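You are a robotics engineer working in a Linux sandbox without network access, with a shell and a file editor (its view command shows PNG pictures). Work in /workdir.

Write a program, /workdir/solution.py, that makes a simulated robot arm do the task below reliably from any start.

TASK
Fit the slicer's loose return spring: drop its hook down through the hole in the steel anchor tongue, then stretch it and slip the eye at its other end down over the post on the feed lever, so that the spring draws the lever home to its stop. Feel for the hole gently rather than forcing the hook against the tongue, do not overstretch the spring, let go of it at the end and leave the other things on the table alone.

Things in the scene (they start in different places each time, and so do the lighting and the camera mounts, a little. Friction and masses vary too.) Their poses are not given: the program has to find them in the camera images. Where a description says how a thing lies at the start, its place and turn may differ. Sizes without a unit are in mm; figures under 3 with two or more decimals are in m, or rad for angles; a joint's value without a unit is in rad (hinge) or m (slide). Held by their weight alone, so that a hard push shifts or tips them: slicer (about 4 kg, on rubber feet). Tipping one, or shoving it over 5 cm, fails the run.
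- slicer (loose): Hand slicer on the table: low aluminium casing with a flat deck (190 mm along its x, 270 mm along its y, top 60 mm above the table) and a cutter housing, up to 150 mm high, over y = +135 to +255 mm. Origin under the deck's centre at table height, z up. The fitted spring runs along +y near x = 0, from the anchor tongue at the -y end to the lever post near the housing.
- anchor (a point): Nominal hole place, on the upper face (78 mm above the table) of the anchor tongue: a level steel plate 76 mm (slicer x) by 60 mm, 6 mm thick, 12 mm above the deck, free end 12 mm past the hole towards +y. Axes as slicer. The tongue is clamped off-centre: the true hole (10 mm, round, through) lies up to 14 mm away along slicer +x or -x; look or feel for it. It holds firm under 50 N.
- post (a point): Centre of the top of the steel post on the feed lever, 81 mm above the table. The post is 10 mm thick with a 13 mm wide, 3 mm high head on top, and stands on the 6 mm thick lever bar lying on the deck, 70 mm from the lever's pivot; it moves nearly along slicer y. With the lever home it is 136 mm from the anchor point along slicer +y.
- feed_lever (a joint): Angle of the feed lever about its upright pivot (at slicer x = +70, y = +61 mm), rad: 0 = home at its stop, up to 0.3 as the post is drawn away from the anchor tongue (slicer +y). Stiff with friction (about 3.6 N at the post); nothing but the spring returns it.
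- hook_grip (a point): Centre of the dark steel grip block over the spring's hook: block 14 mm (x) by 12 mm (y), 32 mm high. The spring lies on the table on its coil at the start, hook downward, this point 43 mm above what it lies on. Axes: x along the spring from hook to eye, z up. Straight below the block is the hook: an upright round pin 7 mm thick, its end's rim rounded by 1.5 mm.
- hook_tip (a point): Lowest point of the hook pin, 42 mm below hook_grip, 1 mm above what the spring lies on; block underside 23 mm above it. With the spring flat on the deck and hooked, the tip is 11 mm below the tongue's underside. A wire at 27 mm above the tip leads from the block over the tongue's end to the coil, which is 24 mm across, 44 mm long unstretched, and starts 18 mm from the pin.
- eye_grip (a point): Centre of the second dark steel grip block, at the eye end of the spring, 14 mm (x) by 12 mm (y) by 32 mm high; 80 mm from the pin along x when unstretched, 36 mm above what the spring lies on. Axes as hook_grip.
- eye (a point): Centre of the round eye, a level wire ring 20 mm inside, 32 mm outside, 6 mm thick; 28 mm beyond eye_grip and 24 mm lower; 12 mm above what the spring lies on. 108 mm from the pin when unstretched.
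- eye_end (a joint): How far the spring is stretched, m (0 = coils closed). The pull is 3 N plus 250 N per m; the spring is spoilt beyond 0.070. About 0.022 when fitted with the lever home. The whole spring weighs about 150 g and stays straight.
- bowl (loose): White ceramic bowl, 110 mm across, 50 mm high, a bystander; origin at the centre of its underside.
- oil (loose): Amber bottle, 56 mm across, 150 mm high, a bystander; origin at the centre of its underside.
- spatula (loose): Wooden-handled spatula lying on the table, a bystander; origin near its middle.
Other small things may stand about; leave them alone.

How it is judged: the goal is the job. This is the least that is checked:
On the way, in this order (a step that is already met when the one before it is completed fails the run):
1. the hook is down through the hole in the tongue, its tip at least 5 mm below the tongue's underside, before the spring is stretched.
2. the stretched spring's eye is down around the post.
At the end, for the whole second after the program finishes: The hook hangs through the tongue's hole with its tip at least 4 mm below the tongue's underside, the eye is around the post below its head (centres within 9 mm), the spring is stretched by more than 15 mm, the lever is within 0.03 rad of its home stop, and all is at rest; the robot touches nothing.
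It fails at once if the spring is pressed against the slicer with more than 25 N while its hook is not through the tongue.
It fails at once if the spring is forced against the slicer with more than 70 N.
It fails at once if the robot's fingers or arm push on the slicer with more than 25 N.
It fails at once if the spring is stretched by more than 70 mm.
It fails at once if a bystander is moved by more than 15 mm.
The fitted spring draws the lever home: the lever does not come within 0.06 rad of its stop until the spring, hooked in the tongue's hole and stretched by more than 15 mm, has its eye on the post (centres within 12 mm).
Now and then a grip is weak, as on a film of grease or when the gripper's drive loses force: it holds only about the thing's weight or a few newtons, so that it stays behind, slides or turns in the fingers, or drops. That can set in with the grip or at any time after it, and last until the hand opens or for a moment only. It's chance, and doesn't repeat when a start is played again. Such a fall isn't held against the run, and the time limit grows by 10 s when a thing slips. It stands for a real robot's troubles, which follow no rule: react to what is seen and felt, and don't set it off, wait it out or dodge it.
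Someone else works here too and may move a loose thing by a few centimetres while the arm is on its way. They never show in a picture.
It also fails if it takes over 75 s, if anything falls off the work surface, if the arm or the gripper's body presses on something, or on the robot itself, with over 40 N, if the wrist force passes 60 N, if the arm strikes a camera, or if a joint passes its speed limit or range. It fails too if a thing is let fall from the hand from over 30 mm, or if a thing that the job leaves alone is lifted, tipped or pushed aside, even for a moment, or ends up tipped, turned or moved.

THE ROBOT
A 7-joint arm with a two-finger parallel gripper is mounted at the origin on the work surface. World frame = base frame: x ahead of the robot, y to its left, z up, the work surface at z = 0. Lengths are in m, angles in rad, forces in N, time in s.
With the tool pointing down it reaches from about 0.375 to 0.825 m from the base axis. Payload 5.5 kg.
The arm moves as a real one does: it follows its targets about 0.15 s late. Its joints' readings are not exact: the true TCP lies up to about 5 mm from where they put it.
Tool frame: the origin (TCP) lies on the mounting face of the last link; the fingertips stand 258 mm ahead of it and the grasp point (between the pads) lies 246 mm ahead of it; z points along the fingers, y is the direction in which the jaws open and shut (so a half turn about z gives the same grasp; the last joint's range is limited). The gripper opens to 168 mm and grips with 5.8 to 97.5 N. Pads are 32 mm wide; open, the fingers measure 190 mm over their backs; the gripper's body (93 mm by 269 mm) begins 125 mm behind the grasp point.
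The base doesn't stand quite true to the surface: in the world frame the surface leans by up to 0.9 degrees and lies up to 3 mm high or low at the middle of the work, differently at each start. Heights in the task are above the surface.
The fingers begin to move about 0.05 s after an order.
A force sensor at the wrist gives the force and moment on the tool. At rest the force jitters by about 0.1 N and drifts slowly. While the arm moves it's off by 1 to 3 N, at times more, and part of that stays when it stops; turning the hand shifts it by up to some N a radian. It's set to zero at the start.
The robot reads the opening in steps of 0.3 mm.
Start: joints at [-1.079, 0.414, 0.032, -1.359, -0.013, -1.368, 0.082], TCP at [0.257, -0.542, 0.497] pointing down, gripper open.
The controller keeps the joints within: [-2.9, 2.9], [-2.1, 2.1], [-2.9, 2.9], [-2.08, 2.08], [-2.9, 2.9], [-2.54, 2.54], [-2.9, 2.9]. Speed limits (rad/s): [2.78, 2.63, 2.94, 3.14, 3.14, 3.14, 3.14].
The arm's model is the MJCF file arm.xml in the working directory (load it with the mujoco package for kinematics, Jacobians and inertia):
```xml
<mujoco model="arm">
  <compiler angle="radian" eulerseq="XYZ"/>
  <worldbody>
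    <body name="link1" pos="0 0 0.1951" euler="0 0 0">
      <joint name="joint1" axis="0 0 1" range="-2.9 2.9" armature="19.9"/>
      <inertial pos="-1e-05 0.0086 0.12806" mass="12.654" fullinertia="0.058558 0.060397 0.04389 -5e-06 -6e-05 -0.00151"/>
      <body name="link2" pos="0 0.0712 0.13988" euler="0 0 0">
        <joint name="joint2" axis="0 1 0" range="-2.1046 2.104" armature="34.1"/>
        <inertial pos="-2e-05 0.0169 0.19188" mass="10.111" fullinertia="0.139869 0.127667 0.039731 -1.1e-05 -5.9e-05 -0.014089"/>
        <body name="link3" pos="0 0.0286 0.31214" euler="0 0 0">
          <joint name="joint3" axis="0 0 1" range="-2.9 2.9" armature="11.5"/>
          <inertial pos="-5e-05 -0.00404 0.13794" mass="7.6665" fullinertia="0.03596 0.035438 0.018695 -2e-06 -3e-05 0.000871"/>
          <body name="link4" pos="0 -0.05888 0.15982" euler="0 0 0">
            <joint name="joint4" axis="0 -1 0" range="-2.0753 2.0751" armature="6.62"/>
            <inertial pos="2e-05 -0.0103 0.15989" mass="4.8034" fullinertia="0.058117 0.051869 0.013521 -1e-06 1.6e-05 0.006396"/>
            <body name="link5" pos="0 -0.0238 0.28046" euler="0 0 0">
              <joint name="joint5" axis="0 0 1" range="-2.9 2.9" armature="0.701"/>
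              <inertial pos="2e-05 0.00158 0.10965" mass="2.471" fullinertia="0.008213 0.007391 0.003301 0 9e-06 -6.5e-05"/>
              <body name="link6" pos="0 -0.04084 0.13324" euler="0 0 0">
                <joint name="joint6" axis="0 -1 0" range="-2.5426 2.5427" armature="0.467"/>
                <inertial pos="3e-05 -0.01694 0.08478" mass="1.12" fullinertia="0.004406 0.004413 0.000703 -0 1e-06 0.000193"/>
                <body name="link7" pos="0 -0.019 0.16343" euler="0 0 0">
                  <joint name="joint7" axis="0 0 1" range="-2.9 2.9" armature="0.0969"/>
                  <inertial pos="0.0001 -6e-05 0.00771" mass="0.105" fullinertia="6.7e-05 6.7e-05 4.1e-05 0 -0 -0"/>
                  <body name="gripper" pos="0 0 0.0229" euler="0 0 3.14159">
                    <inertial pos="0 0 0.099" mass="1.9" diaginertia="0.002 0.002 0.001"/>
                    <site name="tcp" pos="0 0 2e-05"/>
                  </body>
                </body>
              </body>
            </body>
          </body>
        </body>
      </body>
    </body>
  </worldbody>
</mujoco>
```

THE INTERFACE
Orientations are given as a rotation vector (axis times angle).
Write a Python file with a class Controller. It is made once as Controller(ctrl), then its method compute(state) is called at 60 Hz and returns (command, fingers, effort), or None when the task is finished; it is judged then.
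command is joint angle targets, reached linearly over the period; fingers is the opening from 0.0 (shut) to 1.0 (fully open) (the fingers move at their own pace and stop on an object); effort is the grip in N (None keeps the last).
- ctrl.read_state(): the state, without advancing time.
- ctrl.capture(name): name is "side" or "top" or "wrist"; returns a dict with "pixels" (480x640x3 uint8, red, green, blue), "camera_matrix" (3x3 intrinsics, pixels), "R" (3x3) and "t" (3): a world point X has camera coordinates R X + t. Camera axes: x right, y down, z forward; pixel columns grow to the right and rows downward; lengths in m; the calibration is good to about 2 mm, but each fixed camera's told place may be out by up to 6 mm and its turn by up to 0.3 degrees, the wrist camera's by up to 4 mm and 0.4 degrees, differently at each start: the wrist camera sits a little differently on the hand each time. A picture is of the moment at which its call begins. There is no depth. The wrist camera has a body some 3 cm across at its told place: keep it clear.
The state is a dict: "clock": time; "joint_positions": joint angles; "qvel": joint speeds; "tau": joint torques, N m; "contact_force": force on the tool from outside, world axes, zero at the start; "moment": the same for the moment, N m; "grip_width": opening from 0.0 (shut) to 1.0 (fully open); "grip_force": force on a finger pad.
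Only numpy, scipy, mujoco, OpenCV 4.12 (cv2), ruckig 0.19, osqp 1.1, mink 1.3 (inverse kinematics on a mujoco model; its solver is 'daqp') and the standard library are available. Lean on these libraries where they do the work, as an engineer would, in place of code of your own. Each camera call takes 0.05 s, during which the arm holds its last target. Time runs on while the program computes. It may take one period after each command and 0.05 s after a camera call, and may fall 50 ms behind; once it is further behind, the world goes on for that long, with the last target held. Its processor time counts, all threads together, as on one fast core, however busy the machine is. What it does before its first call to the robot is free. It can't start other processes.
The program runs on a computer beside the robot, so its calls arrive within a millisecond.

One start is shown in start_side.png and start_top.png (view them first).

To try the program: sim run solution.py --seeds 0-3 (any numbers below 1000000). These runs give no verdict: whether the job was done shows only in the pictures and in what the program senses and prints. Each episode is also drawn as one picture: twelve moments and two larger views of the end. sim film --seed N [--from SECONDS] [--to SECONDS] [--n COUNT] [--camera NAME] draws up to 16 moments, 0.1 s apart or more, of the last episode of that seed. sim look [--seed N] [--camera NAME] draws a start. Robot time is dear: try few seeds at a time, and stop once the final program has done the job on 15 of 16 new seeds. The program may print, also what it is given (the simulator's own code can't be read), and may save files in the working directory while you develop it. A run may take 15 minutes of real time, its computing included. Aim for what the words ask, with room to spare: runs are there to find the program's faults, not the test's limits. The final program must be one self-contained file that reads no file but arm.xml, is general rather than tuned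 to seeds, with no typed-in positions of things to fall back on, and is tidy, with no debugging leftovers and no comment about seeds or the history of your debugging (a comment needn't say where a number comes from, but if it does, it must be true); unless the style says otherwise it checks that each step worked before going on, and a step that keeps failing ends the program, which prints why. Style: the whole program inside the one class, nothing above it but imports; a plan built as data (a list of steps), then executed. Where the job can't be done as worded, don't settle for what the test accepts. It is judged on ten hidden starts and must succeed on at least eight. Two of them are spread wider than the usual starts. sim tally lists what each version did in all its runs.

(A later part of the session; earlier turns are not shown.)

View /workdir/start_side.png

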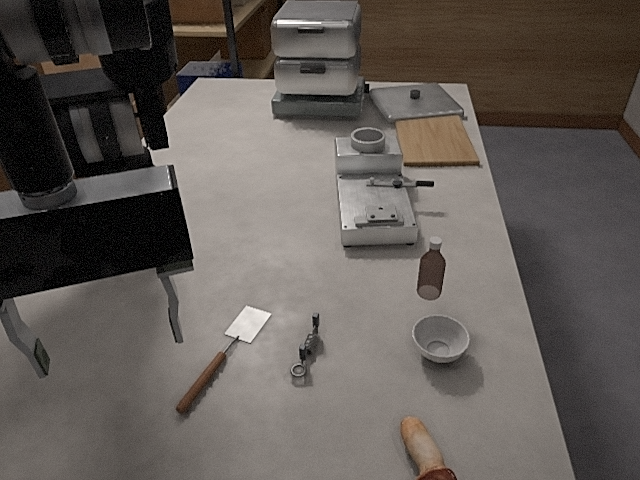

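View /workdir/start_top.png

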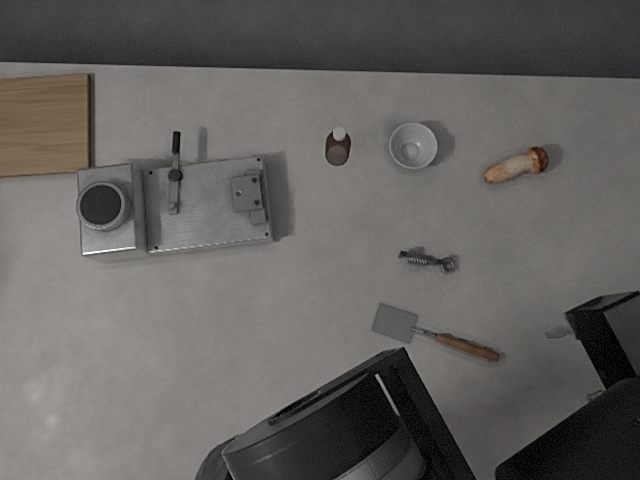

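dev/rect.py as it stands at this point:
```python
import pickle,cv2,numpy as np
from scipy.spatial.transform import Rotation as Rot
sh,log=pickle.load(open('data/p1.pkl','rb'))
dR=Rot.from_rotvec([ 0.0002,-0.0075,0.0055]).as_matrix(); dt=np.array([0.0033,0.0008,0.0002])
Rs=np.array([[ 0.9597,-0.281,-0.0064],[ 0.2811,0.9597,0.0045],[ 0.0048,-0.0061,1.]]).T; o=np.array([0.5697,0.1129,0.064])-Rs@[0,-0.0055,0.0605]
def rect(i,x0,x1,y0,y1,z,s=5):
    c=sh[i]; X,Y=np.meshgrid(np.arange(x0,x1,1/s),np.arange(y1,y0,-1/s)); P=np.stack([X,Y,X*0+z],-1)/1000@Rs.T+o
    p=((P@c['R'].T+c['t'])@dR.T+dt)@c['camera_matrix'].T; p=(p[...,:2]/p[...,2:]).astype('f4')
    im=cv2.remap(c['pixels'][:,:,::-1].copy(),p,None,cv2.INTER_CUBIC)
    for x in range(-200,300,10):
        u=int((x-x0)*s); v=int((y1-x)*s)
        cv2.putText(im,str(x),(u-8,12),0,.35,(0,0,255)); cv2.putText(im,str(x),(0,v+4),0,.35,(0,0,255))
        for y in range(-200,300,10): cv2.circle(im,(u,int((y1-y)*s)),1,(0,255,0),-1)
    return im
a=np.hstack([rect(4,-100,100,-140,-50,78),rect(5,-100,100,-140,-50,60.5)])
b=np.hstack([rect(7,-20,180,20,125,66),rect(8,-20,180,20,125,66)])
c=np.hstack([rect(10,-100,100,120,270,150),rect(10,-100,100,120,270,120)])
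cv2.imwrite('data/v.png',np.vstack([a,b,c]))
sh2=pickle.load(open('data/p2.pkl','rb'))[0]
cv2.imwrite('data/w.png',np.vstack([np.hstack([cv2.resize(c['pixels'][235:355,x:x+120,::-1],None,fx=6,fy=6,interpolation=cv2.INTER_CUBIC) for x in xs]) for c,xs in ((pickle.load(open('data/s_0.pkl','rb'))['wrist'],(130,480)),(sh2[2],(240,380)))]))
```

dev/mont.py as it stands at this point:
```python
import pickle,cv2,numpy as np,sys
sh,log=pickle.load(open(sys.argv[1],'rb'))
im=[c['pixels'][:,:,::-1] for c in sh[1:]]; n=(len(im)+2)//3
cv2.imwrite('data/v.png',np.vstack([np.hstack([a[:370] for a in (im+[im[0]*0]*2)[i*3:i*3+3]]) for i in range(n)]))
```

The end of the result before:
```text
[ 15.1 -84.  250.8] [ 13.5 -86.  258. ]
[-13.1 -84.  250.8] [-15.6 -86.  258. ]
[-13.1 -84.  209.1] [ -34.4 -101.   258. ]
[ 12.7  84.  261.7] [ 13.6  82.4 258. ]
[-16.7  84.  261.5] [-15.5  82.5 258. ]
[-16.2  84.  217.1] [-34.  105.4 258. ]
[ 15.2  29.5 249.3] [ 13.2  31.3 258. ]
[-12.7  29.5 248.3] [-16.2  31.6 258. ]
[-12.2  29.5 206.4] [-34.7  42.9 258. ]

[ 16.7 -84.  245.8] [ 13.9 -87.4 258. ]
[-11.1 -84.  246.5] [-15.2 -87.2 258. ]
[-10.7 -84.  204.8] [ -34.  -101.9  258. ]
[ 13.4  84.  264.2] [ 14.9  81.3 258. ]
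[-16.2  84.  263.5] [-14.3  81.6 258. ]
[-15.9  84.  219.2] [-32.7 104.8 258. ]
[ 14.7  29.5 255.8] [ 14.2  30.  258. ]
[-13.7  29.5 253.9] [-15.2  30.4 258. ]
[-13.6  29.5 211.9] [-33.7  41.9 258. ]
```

```bash
cd /workdir; cat > dev/vis.py <<'E'
import cv2
import numpy as np
from scipy.spatial.transform import Rotation
class V:
    def __init__(self):
        cv2.setNumThreads(1)
        self.rng = np.random.default_rng(0)
        self.build_models()

    # ---- Edge models. A row: point, tangent, slide direction, dark inside, weight.

    @staticmethod
    def edges(points, tangents, slide=(0, 0, 0), dark=0.0, weight=1.0):
        extra = np.tile([*slide, dark, weight], (len(points), 1))
        return np.hstack([points / 1000, tangents, extra]).astype(np.float32)

    def circle(self, x, y, z, radius, n, **kw):
        a = np.linspace(0, 2 * np.pi, n, endpoint=False)
        rim = np.c_[np.cos(a), np.sin(a), 0 * a]
        return self.edges([x, y, z] + radius * rim, np.cross([0, 0, 1], rim), **kw)

    def line(self, start, end, n, **kw):
        along = np.subtract(end, start)
        points = start + np.outer((np.arange(n) + 0.5) / n, along)
        return self.edges(points, np.tile(along / np.linalg.norm(along), (n, 1)), **kw)

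    def rails(self, x0, x1, y, z, n, **kw):
        """The two long edges of a bar that lies along x."""
        return np.vstack([self.line((x0, -y, z), (x1, -y, z), n, **kw),
                          self.line((x1, y, z), (x0, y, z), n, **kw)])

    def box(self, x0, x1, y0, y1, z, n, **kw):
        c = [(x0, y0, z), (x1, y0, z), (x1, y1, z), (x0, y1, z)]
        return np.vstack([self.line(c[i - 1], c[i], n, **kw) for i in range(4)])

    def build_models(self):
        x = (1, 0, 0)
        self.ring = np.vstack([self.circle(0, 0, 0, 15.7, 24, dark=0.4),
                               self.circle(0, 0, 0, 9.7, 16, dark=-0.4)])
        self.eye_end = np.vstack([self.circle(108, 0, 12, 15.7, 30, slide=x, dark=0.4),
                                  self.circle(108, 0, 12, 9.7, 20, slide=x, dark=-0.4),
                                  self.box(73, 87, -6, 6, 51.5, 6, slide=x, dark=0.8)])
        self.spring = np.vstack([self.eye_end,
                                 self.box(-7, 7, -6, 6, 58.5, 7, dark=0.8),
                                 self.rails(19, 61, 11.5, 12, 10, dark=0.4)])
        self.hub = self.circle(0, 0, 0, 14.5, 20, dark=1)
        screws = [self.circle(a, b, 61, 3.9, 12, dark=0.8) for a in (-85, 85) for b in (-125, 115)]
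        self.slicer = np.vstack([*screws,
                                 self.circle(70, 61, 65, 14.7, 20, dark=1),
                                 self.circle(0, 195, 150, 41.5, 24, dark=1),
                                 self.box(-92, 92, -132, 135, 59, 12)[[*range(0, 36)]]])
        self.tongue = np.vstack([self.circle(0, -75, 76.5, 5.2, 24, slide=x, dark=1),
                                 self.circle(-25, -111, 83, 5.5, 10, slide=x, dark=0.8),
                                 self.circle(25, -111, 83, 5.5, 10, slide=x, dark=0.8),
                                 self.box(-38, 38, -123, -63, 77.5, 6, slide=x)])
        self.head = self.circle(0, 0, 0, 6.4, 24)
        self.lever = np.vstack([self.circle(0, 0, 65, 14.7, 20, dark=1),
                                self.circle(-70, 0, 80.5, 6.4, 20),
                                self.rails(-80, -18, 9, 65.5, 10),
                                self.rails(54, 100, 8, 68, 10, dark=1)])

    @staticmethod
    def digest(picture):
        gray = cv2.cvtColor(picture["pixels"], cv2.COLOR_RGB2GRAY).astype(np.float32)
        gray = cv2.GaussianBlur(gray, (0, 0), 0.7)
        gx, gy = (cv2.Sobel(gray, cv2.CV_32F, *d, scale=1 / 8) for d in ((1, 0), (0, 1)))
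        norm = np.sqrt(cv2.GaussianBlur(gx * gx + gy * gy, (0, 0), 2.5) + 3.0 ** 2)
        return {"slope": np.dstack([gx / norm, gy / norm]), "pixels": picture["pixels"],
                "P": picture["camera_matrix"] @ np.c_[picture["R"], picture["t"]]}

    @staticmethod
    def project(model, view, poses):
        turns = Rotation.from_euler("ZYX", poses[:, 3:6]).as_matrix()
        A = (view["P"][:, :3] @ turns).astype(np.float32)
        b = (poses[:, :3] @ view["P"][:, :3].T + view["P"][:, 3]).astype(np.float32)
        full = np.concatenate([A, A * poses[:, 6, None, None].astype(np.float32), b[:, :, None]], 2)
        h = full @ np.c_[model[:, :3], model[:, 6:9], np.ones(len(model), np.float32)].T
        d = A @ model[:, 3:6].T
        u, v = h[:, 0] / h[:, 2], h[:, 1] / h[:, 2]
        return u, v, d[:, 0] - u * d[:, 2], d[:, 1] - v * d[:, 2]

    def match(self, model, view, poses):
        """How well the picture's edges agree with the model at each pose: 0 by chance, about 1 if it's there."""
        scores = []
        for part in np.array_split(poses, 1 + len(poses) * len(model) // 50000):
            u, v, du, dv = self.project(model, view, part)
            g = cv2.remap(view["slope"], u, v, cv2.INTER_LINEAR)
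            size = np.sqrt(du * du + dv * dv)
            across = (g[..., 1] * du - g[..., 0] * dv) / size
            along = (g[..., 0] * du + g[..., 1] * dv) / size
            dark = model[:, 9]
            each = dark * across + (1 - np.abs(dark)) * (np.abs(across) - np.abs(along))
            scores.append(each @ model[:, 10] / model[:, 10].sum())
        return np.concatenate(scores)

    def fit(self, model, view, guess, spread, rounds=12, n=250, hold=0.004):
        """Cross-entropy search for the best pose near a guess."""
        guess, spread = np.asarray(guess, float), np.asarray(spread, float)
        free = np.flatnonzero(spread)
        mean, cov = np.zeros(len(free)), np.eye(len(free))
        best = mean
        for i in range(rounds):
            draws = self.rng.multivariate_normal(mean, cov, 4 * n if i == 0 else n)
            draws[0], draws[1] = best, mean
            poses = np.tile(guess, (len(draws), 1))
            poses[:, free] += draws * spread[free]
            scores = self.match(model, view, poses)
            order = np.argsort(hold * (draws ** 2).sum(1) - scores)[:n // 10]
            elite, best = draws[order], draws[order[0]]
            share = np.log(len(order) + 0.5) - np.log(np.arange(len(order)) + 1)
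            share /= share.sum()
            mean = share @ elite
            cov = 0.15 * cov + 1.1 * ((elite - mean).T * share) @ (elite - mean)
        return poses[order[0]], float(scores[order[0]])

    def search(self, model, mark, offset, view, centre, reach, z, keep=25):
        """Level poses of a model at height z, best first: spot its round mark, then swing it about that."""
        pixel = (view["P"] @ [*centre, z + offset[2], 1])[2] / 480
        step = 1.2 * pixel
        xs, ys = (c + np.arange(-r, r, step) for c, r in zip(centre, np.broadcast_to(reach, 2)))
        spots = np.zeros((len(xs), len(ys), 7))
        spots[..., 0], spots[..., 1], spots[..., 2] = xs[:, None], ys, z + offset[2]
        heat = self.match(mark, view, spots.reshape(-1, 7)).reshape(spots.shape[:2])
        peaks = heat == cv2.dilate(heat, np.ones((7, 7)))
        spots = spots[peaks][np.argsort(-heat[peaks])[:keep]]
        size = np.hypot(*offset[:2])
        yaws = np.arange(-np.pi, np.pi, 1.2 * step / size)
        swing = np.zeros((len(yaws), 7))
        swing[:, :3], swing[:, 3] = -Rotation.from_euler("z", yaws[:, None]).apply(offset), yaws
        poses = spots[:, None] + swing
        scores = self.match(model, view, poses.reshape(-1, 7)).reshape(len(spots), -1)
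        found = [self.fit(model, view, poses[i, scores[i].argmax()],
                          [step, step, 0.003, step / size, 0, 0, 0], rounds=5, n=100)
                 for i in np.argsort(-scores.max(1))[:4]]
        return sorted(found, key=lambda f: -f[1])

    def draw(self,img,model,view,pose,s=1,col=(0,255,0)):
        u,v,_,_=self.project(model,view,np.array([pose]))
        for a,b in zip(u[0],v[0]): cv2.circle(img,(int((a+.5)*s),int((b+.5)*s)),1 if s>1 else 0,col,-1)
E
cat > dev/t1.py <<'E'
import sys,pickle,time; sys.path.insert(0,'dev')
from vis import *
np.set_printoptions(precision=3,suppress=True,linewidth=200)
v=V(); c=pickle.load(open('data/s_0.pkl','rb'))['top']; ims=[]
for f in [f'pics/look_{i}.png' for i in range(5,21)]+['start_top.png']:
    im=cv2.imread(f); c=dict(c,pixels=im[:,:,::-1].copy()); t=time.process_time(); w=v.digest(c)
    a=v.search(v.spring,v.ring,(0.108,0,0.012),w,(0.6,0),(0.3,0.55),0); t1=time.process_time()
    b=v.search(v.slicer,v.hub,(0.07,0.061,0.065),w,(0.6,0),(0.3,0.55),0)
    print(np.array([x[1] for x in a]),np.array([x[1] for x in b]),a[0][0][:4],b[0][0][:4],round(t1-t,2),round(time.process_time()-t1,2))
    v.draw(im,v.spring,w,a[0][0]); v.draw(im,v.slicer,w,b[0][0]); ims.append(im[100:340,40:500])
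cv2.imwrite('data/v.png',np.vstack([np.hstack(ims[i*4:i*4+4]) for i in range(4)]))
E
python dev/t1.py
```

View /workdir/data/v.png

```text
[0.717 0.499 0.428 0.428] [1.212 0.377 0.307 0.275] [ 0.4   -0.174  0.001 -0.66 ] [ 0.555  0.169  0.006 -0.286] 0.21 0.15
[0.573 0.46  0.4   0.397] [1.278 0.331 0.292 0.263] [ 0.371 -0.244 -0.001  0.285] [0.44  0.087 0.001 0.009] 0.16 0.16
[0.77  0.554 0.508 0.375] [1.252 0.389 0.329 0.315] [ 0.473 -0.196  0.003  0.744] [ 0.511  0.092 -0.004 -0.376] 0.16 0.15
[0.673 0.476 0.463 0.423] [1.165 0.281 0.259 0.238] [ 0.516 -0.144  0.    -0.649] [ 0.542  0.054  0.008 -0.142] 0.16 0.15
[0.708 0.506 0.406 0.355] [1.162 0.309 0.291 0.287] [ 0.47  -0.219  0.001  0.048] [ 0.506  0.186  0.008 -0.102] 0.16 0.15
[0.736 0.522 0.421 0.388] [1.178 0.356 0.317 0.304] [ 0.392 -0.224 -0.001 -0.082] [ 0.469  0.081  0.008 -0.215] 0.16 0.15
[0.608 0.464 0.402 0.381] [1.132 0.281 0.258 0.243] [ 0.449 -0.251  0.004  1.201] [0.51  0.203 0.012 0.126] 0.16 0.15
[0.646 0.46  0.395 0.367] [1.24  0.317 0.306 0.299] [ 0.615 -0.132  0.001 -1.95 ] [ 0.455  0.05  -0.002  0.168] 0.16 0.15
[0.708 0.476 0.412 0.387] [1.054 0.305 0.304 0.293] [ 0.427 -0.227 -0.003  0.963] [ 0.566  0.117  0.003 -0.256] 0.16 0.16
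[0.605 0.499 0.438 0.427] [1.246 0.371 0.366 0.306] [ 0.413 -0.146 -0.002 -2.102] [ 0.585  0.012 -0.007 -0.293] 0.16 0.15
[0.499 0.476 0.45  0.422] [1.225 0.41  0.352 0.346] [ 0.454  0.078 -0.     1.351] [ 0.579  0.178  0.006 -0.222] 0.17 0.15
[0.633 0.544 0.414 0.378] [1.277 0.354 0.305 0.294] [ 0.456 -0.163  0.003 -0.114] [ 0.498  0.134  0.003 -0.15 ] 0.16 0.15
[0.587 0.487 0.398 0.376] [1.069 0.316 0.299 0.267] [ 0.604 -0.237  0.    -1.357] [0.635 0.009 0.008 0.178] 0.16 0.15
[0.788 0.57  0.481 0.445] [1.371 0.298 0.293 0.265] [ 0.556 -0.277 -0.    -2.33 ] [ 0.503  0.148  0.    -0.308] 0.16 0.15
[0.682 0.445 0.443 0.437] [1.262 0.321 0.32  0.293] [ 0.631 -0.246 -0.     3.062] [ 0.536 -0.026 -0.002 -0.09 ] 0.16 0.16
[0.47  0.451 0.428 0.422] [1.048 0.288 0.278 0.27 ] [ 0.446 -0.338 -0.     0.134] [ 0.577 -0.013  0.01  -0.115] 0.16 0.15
[0.649 0.478 0.38  0.342] [1.214 0.309 0.298 0.28 ] [ 0.48  -0.263  0.002 -1.749] [0.6   0.168 0.006 0.106] 0.16 0.16
```

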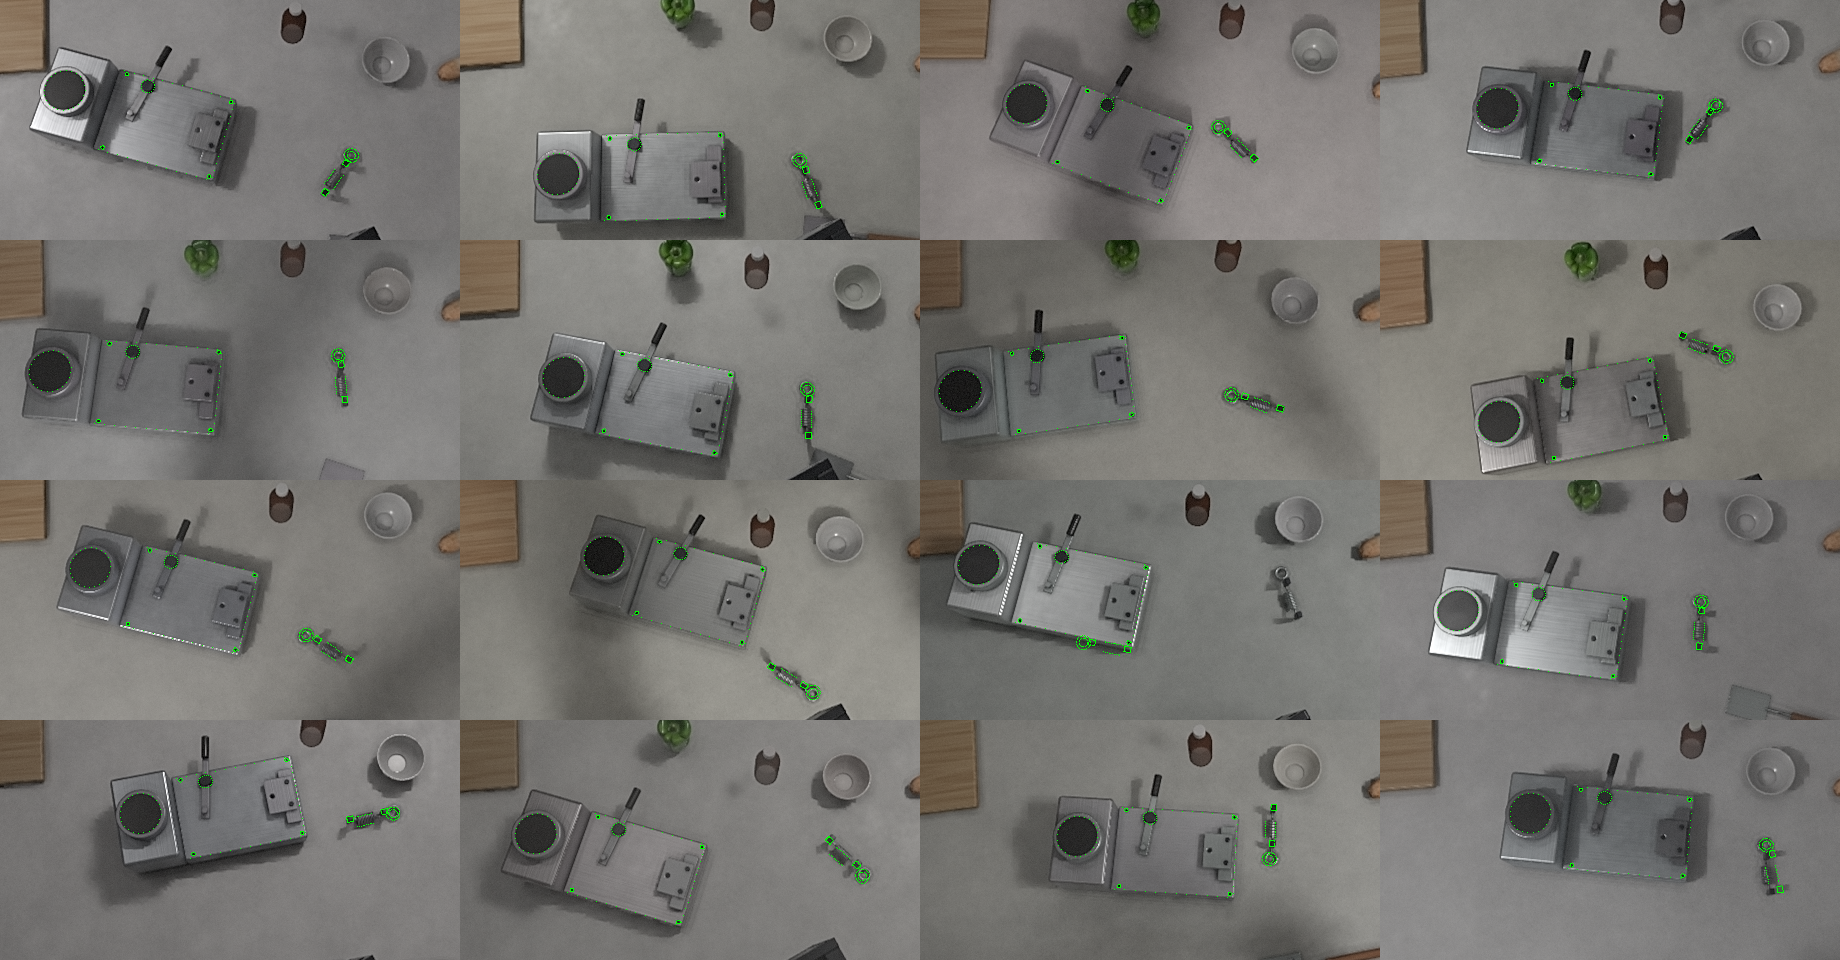

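```bash
cd /workdir; cat > dev/t1.py <<'E'
import sys,pickle,time; sys.path.insert(0,'dev')
from vis import *
np.set_printoptions(precision=3,suppress=True,linewidth=200)
v=V(); c=pickle.load(open('data/s_0.pkl','rb'))['top']; ims=[]
blk=v.circle(0,0,0,7,12,dark=1)
for f in [f'pics/look_{i}.png' for i in range(5,21)]+['start_top.png']:
    im=cv2.imread(f); c=dict(c,pixels=im[:,:,::-1].copy()); t=time.process_time(); w=v.digest(c)
    a=v.search(v.spring,blk,(0.08,0,0.05),w,(0.6,0),(0.3,0.55),0,keep=60); t1=time.process_time()
    b=v.search(v.spring,blk,(0.001,0,0.057),w,(0.6,0),(0.3,0.55),0,keep=60) if 0 else v.search(v.spring,v.ring,(0.108,0,0.012),w,(0.6,0),(0.3,0.55),0,keep=100)
    print(np.array([x[1] for x in a]),np.array([x[1] for x in b]),a[0][0][:4],b[0][0][:4],round(t1-t,2),round(time.process_time()-t1,2))
    v.draw(im,v.spring,w,a[0][0]); ims.append(im[100:340,40:500])
cv2.imwrite('data/v.png',np.vstack([np.hstack(ims[i*4:i*4+4]) for i in range(4)]))
sh=pickle.load(open('data/p2.pkl','rb'))[0]; ims=[]
for i in (1,2,3,4):
    w=v.digest(sh[i]); t=time.process_time()
    a=v.search(v.spring,blk,(0.08,0,0.05),w,(0.6,-0.1),0.1,0); t1=time.process_time()
    for k in range(3):
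        p,s=v.fit(v.spring,w,a[0][0],[.002,.002,.004,.02,.02,.02,0]); print(p*1000,s)
    print(np.array([x[1] for x in a]),t1-t,(time.process_time()-t1)/3)
    im=cv2.resize(sh[i]['pixels'][:,:,::-1],None,fx=4,fy=4,interpolation=cv2.INTER_CUBIC); v.draw(im,v.spring,w,p,4); ims.append(im[80:1280,1240:1640])
cv2.imwrite('data/w.png',np.hstack(ims))
E
python dev/t1.py
```

View /workdir/data/w.png

```text
[0.717 0.536 0.486 0.428] [0.718 0.499 0.499 0.423] [ 0.4   -0.174  0.001 -0.662] [ 0.4   -0.174  0.001 -0.662] 0.27 0.19
[0.589 0.472 0.444 0.376] [0.573 0.46  0.438 0.4  ] [ 0.371 -0.245 -0.002  0.357] [ 0.371 -0.244 -0.001  0.283] 0.14 0.18
[0.771 0.584 0.506 0.406] [0.768 0.554 0.508 0.375] [ 0.473 -0.196  0.003  0.746] [ 0.473 -0.196  0.002  0.742] 0.14 0.19
[0.674 0.471 0.414 0.384] [0.67  0.475 0.463 0.424] [ 0.515 -0.144  0.    -0.645] [ 0.516 -0.144 -0.001 -0.651] 0.15 0.2
[0.673 0.61  0.406 0.348] [0.707 0.505 0.406 0.357] [ 0.462 -0.22   0.001  0.069] [ 0.47  -0.219  0.001  0.046] 0.15 0.19
[0.736 0.488 0.416 0.374] [0.736 0.521 0.421 0.407] [ 0.392 -0.224 -0.001 -0.081] [ 0.392 -0.224 -0.001 -0.083] 0.14 0.19
[0.607 0.527 0.415 0.41 ] [0.608 0.464 0.402 0.401] [ 0.449 -0.252  0.003  1.204] [ 0.449 -0.251  0.003  1.2  ] 0.14 0.19
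[0.645 0.526 0.398 0.369] [0.646 0.461 0.395 0.367] [ 0.616 -0.133  0.001 -1.958] [ 0.615 -0.132  0.    -1.95 ] 0.14 0.19
[0.704 0.542 0.413 0.377] [0.704 0.477 0.409 0.384] [ 0.427 -0.227 -0.001  0.965] [ 0.427 -0.227 -0.001  0.96 ] 0.14 0.19
[0.603 0.512 0.427 0.387] [0.606 0.499 0.439 0.427] [ 0.413 -0.146 -0.003 -2.104] [ 0.413 -0.145 -0.002 -2.103] 0.14 0.19
[0.434 0.425 0.413 0.411] [0.5   0.491 0.476 0.445] [0.507 0.341 0.    1.341] [ 0.454  0.078 -0.001  1.351] 0.15 0.2
[0.639 0.554 0.48  0.412] [0.631 0.544 0.511 0.415] [ 0.454 -0.163 -0.001 -0.069] [ 0.456 -0.163  0.002 -0.114] 0.15 0.19
[0.443 0.43  0.384 0.377] [0.587 0.487 0.398 0.385] [0.616 0.087 0.001 0.091] [ 0.604 -0.237  0.001 -1.358] 0.14 0.19
[0.788 0.584 0.481 0.426] [0.788 0.57  0.481 0.445] [ 0.556 -0.277 -0.001 -2.331] [ 0.555 -0.277 -0.    -2.329] 0.14 0.19
[0.682 0.478 0.462 0.456] [0.682 0.446 0.442 0.438] [ 0.631 -0.246 -0.001  3.063] [ 0.631 -0.246 -0.001  3.06 ] 0.14 0.19
[0.651 0.534 0.413 0.403] [0.47  0.451 0.428 0.421] [ 0.442 -0.32   0.001  0.044] [ 0.446 -0.338 -0.001  0.133] 0.15 0.2
[0.65  0.457 0.452 0.429] [0.646 0.477 0.391 0.38 ] [ 0.48  -0.262  0.003 -1.747] [ 0.48  -0.263  0.001 -1.748] 0.15 0.19
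[  660.887   -85.899    -3.358 -2759.875   -17.96    -15.713     0.   ] 0.6842597723007202
[  660.912   -85.97     -3.473 -2760.449   -18.314   -14.281     0.   ] 0.6840444207191467
[  660.917   -85.912    -3.311 -2760.034   -17.884   -15.37      0.   ] 0.6843879818916321
[0.65  0.54  0.375 0.341] 0.12675147300000056 0.014036243666666634
[  660.954   -85.41     -4.788 -2768.473   -15.988    -8.907     0.   ] 0.7676427364349365
[  660.904   -85.428    -4.686 -2767.99    -16.529    -9.356     0.   ] 0.7679275274276733
[  661.015   -85.432    -4.66  -2768.8     -14.779    -8.112     0.   ] 0.7669413685798645
[0.731 0.554 0.333 0.268] 0.20715419799999957 0.013742786333333553
[ 589.94  -113.141   -3.585  388.653  -32.286   17.554    0.   ] 0.5733677744865417
[ 590.007 -113.088   -3.731  388.645  -33.858   17.923    0.   ] 0.5750976800918579
[ 590.015 -113.098   -3.743  388.474  -34.326   17.504    0.   ] 0.5752133727073669
[0.509 0.433 0.383 0.304] 0.2912945819999999 0.013426789000000086
[  662.677   -89.398    -3.481 -2813.462   -17.22     -7.453     0.   ] 0.7143600583076477
[  662.666   -89.354    -3.722 -2813.236   -17.733    -7.905     0.   ] 0.7149038910865784
[  662.661   -89.377    -3.526 -2813.25    -17.       -7.556     0.   ] 0.714335024356842
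[0.666 0.498 0.454 0.442] 0.28551705799999993 0.013678346333333499
```

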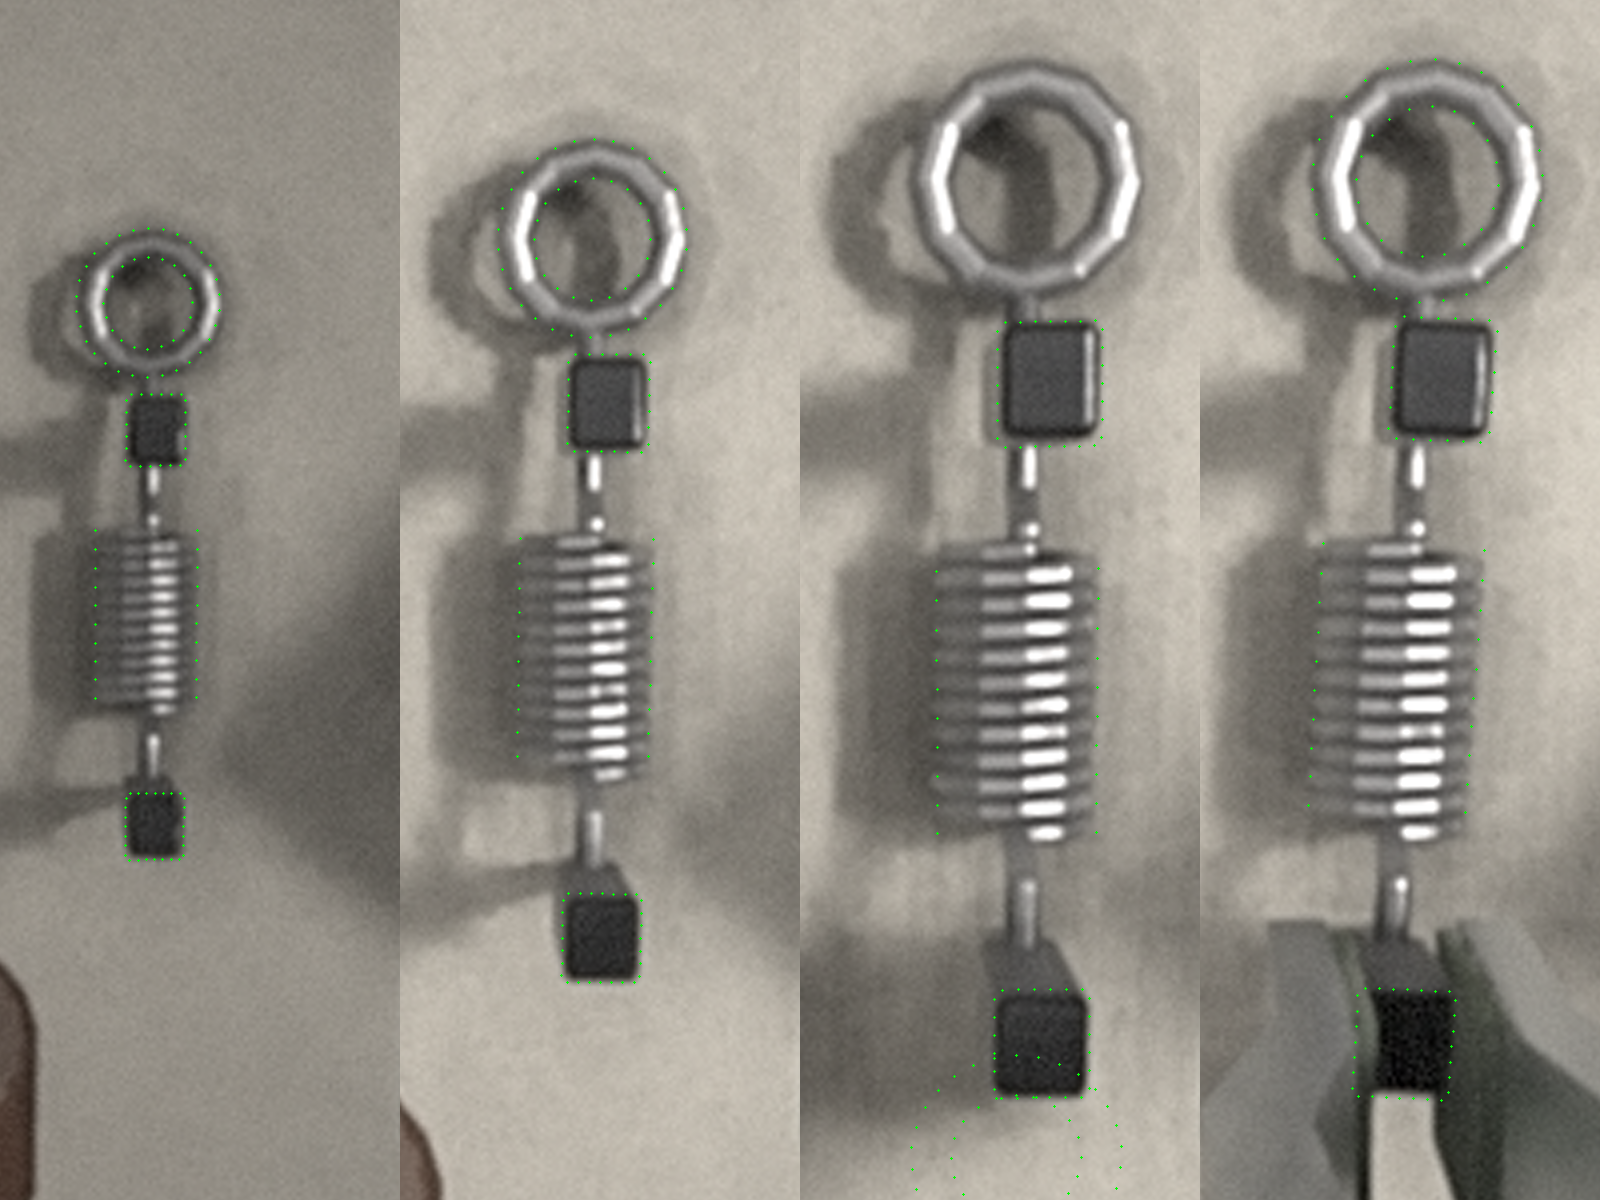

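```bash
cd /workdir; cat >> dev/vis.py <<'E'

    def spring_spots(self, view, z=0.02):
        """Places where a grey, finely detailed bar of the spring's size lies on plain ground, likeliest first."""
        cell, corner = 0.004, np.array([0.25, -0.6])
        rgb = cv2.GaussianBlur(view["pixels"].astype(np.float32), (0, 0), 0.8)
        gray = rgb.mean(2)
        slope = np.hypot(cv2.Sobel(gray, cv2.CV_32F, 1, 0), cv2.Sobel(gray, cv2.CV_32F, 0, 1)) / 8
        busy = np.tanh(cv2.GaussianBlur(slope, (0, 0), 1.5) / (0.08 * np.median(gray)))
        colour = np.clip((np.ptp(rgb, axis=2) / (gray + 10) - 0.2) / 0.15, 0, 1)
        plane = view["P"] @ [[cell, 0, corner[0]], [0, cell, corner[1]], [0, 0, z], [0, 0, 1]]
        busy, colour = (cv2.warpPerspective(m, plane, (165, 300), flags=cv2.INTER_LINEAR | cv2.WARP_INVERSE_MAP)
                        for m in (busy, colour))
        y, x = np.mgrid[-25:26, -25:26] * cell
        heat = np.full(busy.shape, -1, np.float32)
        for a in np.arange(0, np.pi, np.pi / 18):
            away = np.hypot(np.maximum(abs(x * np.cos(a) + y * np.sin(a)) - 0.05, 0), y * np.cos(a) - x * np.sin(a))
            bar, ground = away < 0.012, (away > 0.028) & (away < 0.044)
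            heat = np.maximum(heat, cv2.filter2D(busy * (1 - colour), -1, bar / bar.sum())
                              - cv2.filter2D(busy, -1, ground / ground.sum()))
        rows, cols = np.nonzero(heat == cv2.dilate(heat, np.ones((31, 31))))
        order = np.argsort(-heat[rows, cols])[:4]
        return (corner + cell * np.c_[cols, rows])[order], heat[rows,cols][order]
E
python - <<'E'
import re
s=open('dev/vis.py').read()
a=s.index("        found = [self.fit(model, view, poses[i,"); b=s.index("        return sorted(found")
s=s[:a]+'''        peaks = (scores >= np.roll(scores, 1, 1)) & (scores >= np.roll(scores, -1, 1))
        found = [self.fit(model, view, pose, [step, step, 0.004, step / size, 0, 0, 0], rounds=5, n=80)
                 for pose in poses[peaks][np.argsort(-scores[peaks])[:12]]]
'''+s[b:]
open('dev/vis.py','w').write(s)
E
cat > dev/t1.py <<'E'
import sys,pickle,time; sys.path.insert(0,'dev')
from vis import *
np.set_printoptions(precision=3,suppress=True,linewidth=200)
v=V(); c=pickle.load(open('data/s_0.pkl','rb'))['top']; ims=[]
blk=v.circle(0,0,0,7,12,dark=1)
for f in [f'pics/look_{i}.png' for i in range(5,21)]+['start_top.png']:
    im=cv2.imread(f); c=dict(c,pixels=im[:,:,::-1].copy()); t=time.process_time(); w=v.digest(c)
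    sp,h=v.spring_spots(w); t1=time.process_time()
    a=v.search(v.spring,blk,(0.08,0,0.05),w,sp[0],0.04,0)
    print(h,sp[0],np.array([x[1] for x in a[:5]]),a[0][0][:4],round(t1-t,2),round(time.process_time()-t1,2))
    v.draw(im,v.spring,w,a[0][0]); ims.append(im[100:340,40:500])
cv2.imwrite('data/v.png',np.vstack([np.hstack(ims[i*4:i*4+4]) for i in range(4)]))
sh=pickle.load(open('data/p2.pkl','rb'))[0]; ims=[]
for i in (1,2,3,4):
    w=v.digest(sh[i]); t=time.process_time()
    a=v.search(v.spring,blk,(0.08,0,0.05),w,(0.6,-0.1),0.1,0); t1=time.process_time()
    print(a[0][0],np.array([x[1] for x in a]),t1-t)
E
python dev/t1.py
```

```text
[0.602 0.562 0.56  0.555] [0.694 0.196] [0.488 0.368 0.333 0.326 0.323] [0.677 0.115 0.004 1.771] 0.25 0.04
[0.645 0.644 0.638 0.55 ] [0.562 0.148] [0.366 0.363 0.356 0.322 0.319] [ 0.594  0.081 -0.001  2.338] 0.11 0.04
[0.647 0.547 0.525 0.5  ] [ 0.518 -0.156] [0.771 0.583 0.456 0.378 0.364] [ 0.473 -0.196  0.004  0.748] 0.11 0.04
[0.626 0.531 0.528 0.52 ] [ 0.562 -0.18 ] [0.673 0.493 0.323 0.315 0.304] [ 0.515 -0.144 -0.    -0.649] 0.11 0.04
[0.685 0.501 0.453 0.414] [ 0.526 -0.22 ] [0.673 0.429 0.388 0.356 0.345] [ 0.462 -0.22   0.001  0.069] 0.1 0.04
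[0.675 0.665 0.576 0.464] [ 0.274 -0.144] [0.332 0.318 0.288 0.258 0.258] [ 0.221 -0.03   0.001 -1.369] 0.11 0.04
[0.668 0.532 0.518 0.484] [ 0.47  -0.196] [0.611 0.489 0.36  0.356 0.346] [ 0.449 -0.251  0.004  1.204] 0.11 0.04
[0.555 0.513 0.511 0.484] [ 0.594 -0.184] [0.645 0.595 0.447 0.373 0.368] [ 0.616 -0.133  0.001 -1.957] 0.11 0.04
[0.557 0.535 0.512 0.476] [0.494 0.2  ] [0.311 0.308 0.308 0.302 0.277] [0.454 0.09  0.    1.306] 0.11 0.04
[0.719 0.701 0.573 0.547] [ 0.25  -0.448] [0.399 0.378 0.375 0.367 0.319] [ 0.246 -0.497  0.004  1.587] 0.11 0.04
[0.608 0.571 0.51  0.503] [ 0.578 -0.28 ] [0.568 0.417 0.399 0.329 0.326] [ 0.522 -0.296  0.     0.285] 0.11 0.04
[0.609 0.538 0.526 0.507] [0.51  0.428] [0.326 0.309 0.292 0.283 0.269] [0.492 0.343 0.001 1.205] 0.11 0.04
[0.595 0.55  0.522 0.499] [0.766 0.092] [0.443 0.427 0.4   0.396 0.306] [0.822 0.087 0.003 3.128] 0.11 0.04
[0.554 0.534 0.528 0.418] [ 0.518 -0.32 ] [0.788 0.582 0.423 0.374 0.33 ] [ 0.556 -0.277  0.    -2.333] 0.11 0.04
[0.685 0.575 0.459 0.424] [ 0.578 -0.244] [0.682 0.501 0.48  0.466 0.413] [ 0.631 -0.246 -0.001  3.064] 0.11 0.04
[0.499 0.496 0.478 0.476] [ 0.506 -0.316] [0.651 0.439 0.413 0.399 0.343] [ 0.442 -0.32   0.001  0.044] 0.11 0.04
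[0.61  0.559 0.512 0.494] [ 0.474 -0.316] [0.652 0.428 0.378 0.365 0.354] [ 0.48  -0.262  0.004 -1.751] 0.12 0.04
[ 0.662 -0.087 -0.    -2.767  0.     0.     0.   ] [0.65  0.54  0.534 0.417 0.407 0.405 0.378 0.356 0.355 0.341 0.341 0.302] 0.13392881799999978
[ 0.662 -0.086 -0.002 -2.773  0.     0.     0.   ] [0.731 0.555 0.457 0.439 0.42  0.412 0.401 0.392 0.33  0.324 0.316 0.316] 0.20874695099999974
[ 0.662 -0.085 -0.002 -2.77   0.     0.     0.   ] [0.722 0.509 0.466 0.464 0.435 0.434 0.421 0.417 0.384 0.377 0.307 0.304] 0.2961229299999997
[ 0.663 -0.09  -0.001 -2.817  0.     0.     0.   ] [0.666 0.537 0.497 0.478 0.453 0.445 0.436 0.43  0.42  0.381 0.359 0.34 ] 0.2932407340000003
```

```bash
cd /workdir; python - <<'E'
s=open('dev/vis.py').read()
s=s.replace("""        slope = np.hypot(cv2.Sobel(gray, cv2.CV_32F, 1, 0), cv2.Sobel(gray, cv2.CV_32F, 0, 1)) / 8
        busy = np.tanh(cv2.GaussianBlur(slope, (0, 0), 1.5) / (0.08 * np.median(gray)))
""","""        busy = np.tanh(np.sqrt(np.abs(cv2.cornerMinEigenVal(gray, 7))) / (0.06 * np.median(gray)))
""")
open('dev/vis.py','w').write(s)
s=open('dev/t1.py').read()
s=s.replace("""    a=v.search(v.spring,blk,(0.08,0,0.05),w,sp[0],0.04,0)
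    print(h,sp[0],np.array([x[1] for x in a[:5]])""","""    a=[v.search(v.spring,blk,(0.08,0,0.05),w,p,0.04,0)[0] for p in sp]
    print(h,sp[0],np.array([x[1] for x in a[:5]])""")
open('dev/t1.py','w').write(s[:s.index('sh=pickle')])
E
python dev/t1.py
```

```text
[0.581 0.524 0.513 0.51 ] [ 0.446 -0.208] [0.719 0.342 0.426 0.447] [ 0.4   -0.174  0.002 -0.664] 0.25 0.15
[0.624 0.61  0.422 0.407] [ 0.434 -0.224] [0.59  0.405 0.334 0.367] [ 0.371 -0.245 -0.003  0.356] 0.11 0.14
[0.626 0.468 0.382 0.375] [ 0.518 -0.156] [0.772 0.431 0.408 0.458] [ 0.473 -0.196  0.004  0.747] 0.11 0.15
[0.643 0.479 0.468 0.428] [ 0.566 -0.184] [0.676 0.332 0.399 0.323] [ 0.515 -0.144  0.001 -0.647] 0.11 0.15
[0.632 0.472 0.414 0.404] [ 0.526 -0.216] [0.673 0.501 0.383 0.326] [ 0.462 -0.22   0.001  0.071] 0.11 0.15
[0.613 0.474 0.373 0.36 ] [ 0.45  -0.228] [0.737 0.405 0.377 0.389] [ 0.392 -0.224 -0.001 -0.081] 0.11 0.15
[0.609 0.484 0.471 0.458] [ 0.47  -0.196] [0.606 0.417 0.401 0.324] [ 0.449 -0.252  0.003  1.205] 0.11 0.15
[0.619 0.489 0.417 0.4  ] [ 0.598 -0.184] [0.646 0.348 0.422 0.35 ] [ 0.615 -0.133  0.001 -1.957] 0.11 0.15
[0.6   0.575 0.505 0.45 ] [ 0.458 -0.18 ] [0.709 0.311 0.301 0.476] [ 0.427 -0.227 -0.003  0.964] 0.11 0.15
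[0.716 0.509 0.398 0.356] [ 0.386 -0.192] [0.605 0.501 0.426 0.397] [ 0.414 -0.146 -0.003 -2.191] 0.11 0.15
[0.634 0.55  0.543 0.54 ] [ 0.582 -0.28 ] [0.57  0.392 0.351 0.353] [ 0.522 -0.295  0.001  0.284] 0.11 0.15
[0.609 0.509 0.462 0.452] [ 0.514 -0.168] [0.64  0.364 0.544 0.354] [ 0.455 -0.163 -0.002 -0.069] 0.11 0.15
[0.609 0.562 0.508 0.498] [ 0.618 -0.296] [0.578 0.427 0.356 0.375] [ 0.6   -0.236  0.007 -1.331] 0.11 0.15
[0.589 0.494 0.487 0.374] [ 0.518 -0.316] [0.789 0.569 0.386 0.426] [ 0.556 -0.277 -0.001 -2.331] 0.11 0.15
[0.666 0.533 0.425 0.409] [ 0.578 -0.244] [0.682 0.439 0.474 0.357] [ 0.631 -0.246 -0.     3.063] 0.11 0.15
[0.591 0.421 0.389 0.358] [ 0.502 -0.32 ] [0.651 0.391 0.373 0.334] [ 0.442 -0.32   0.     0.042] 0.11 0.15
[0.562 0.485 0.476 0.474] [ 0.47 -0.32] [0.652 0.377 0.438 0.338] [ 0.48  -0.262  0.004 -1.75 ] 0.11 0.15
```

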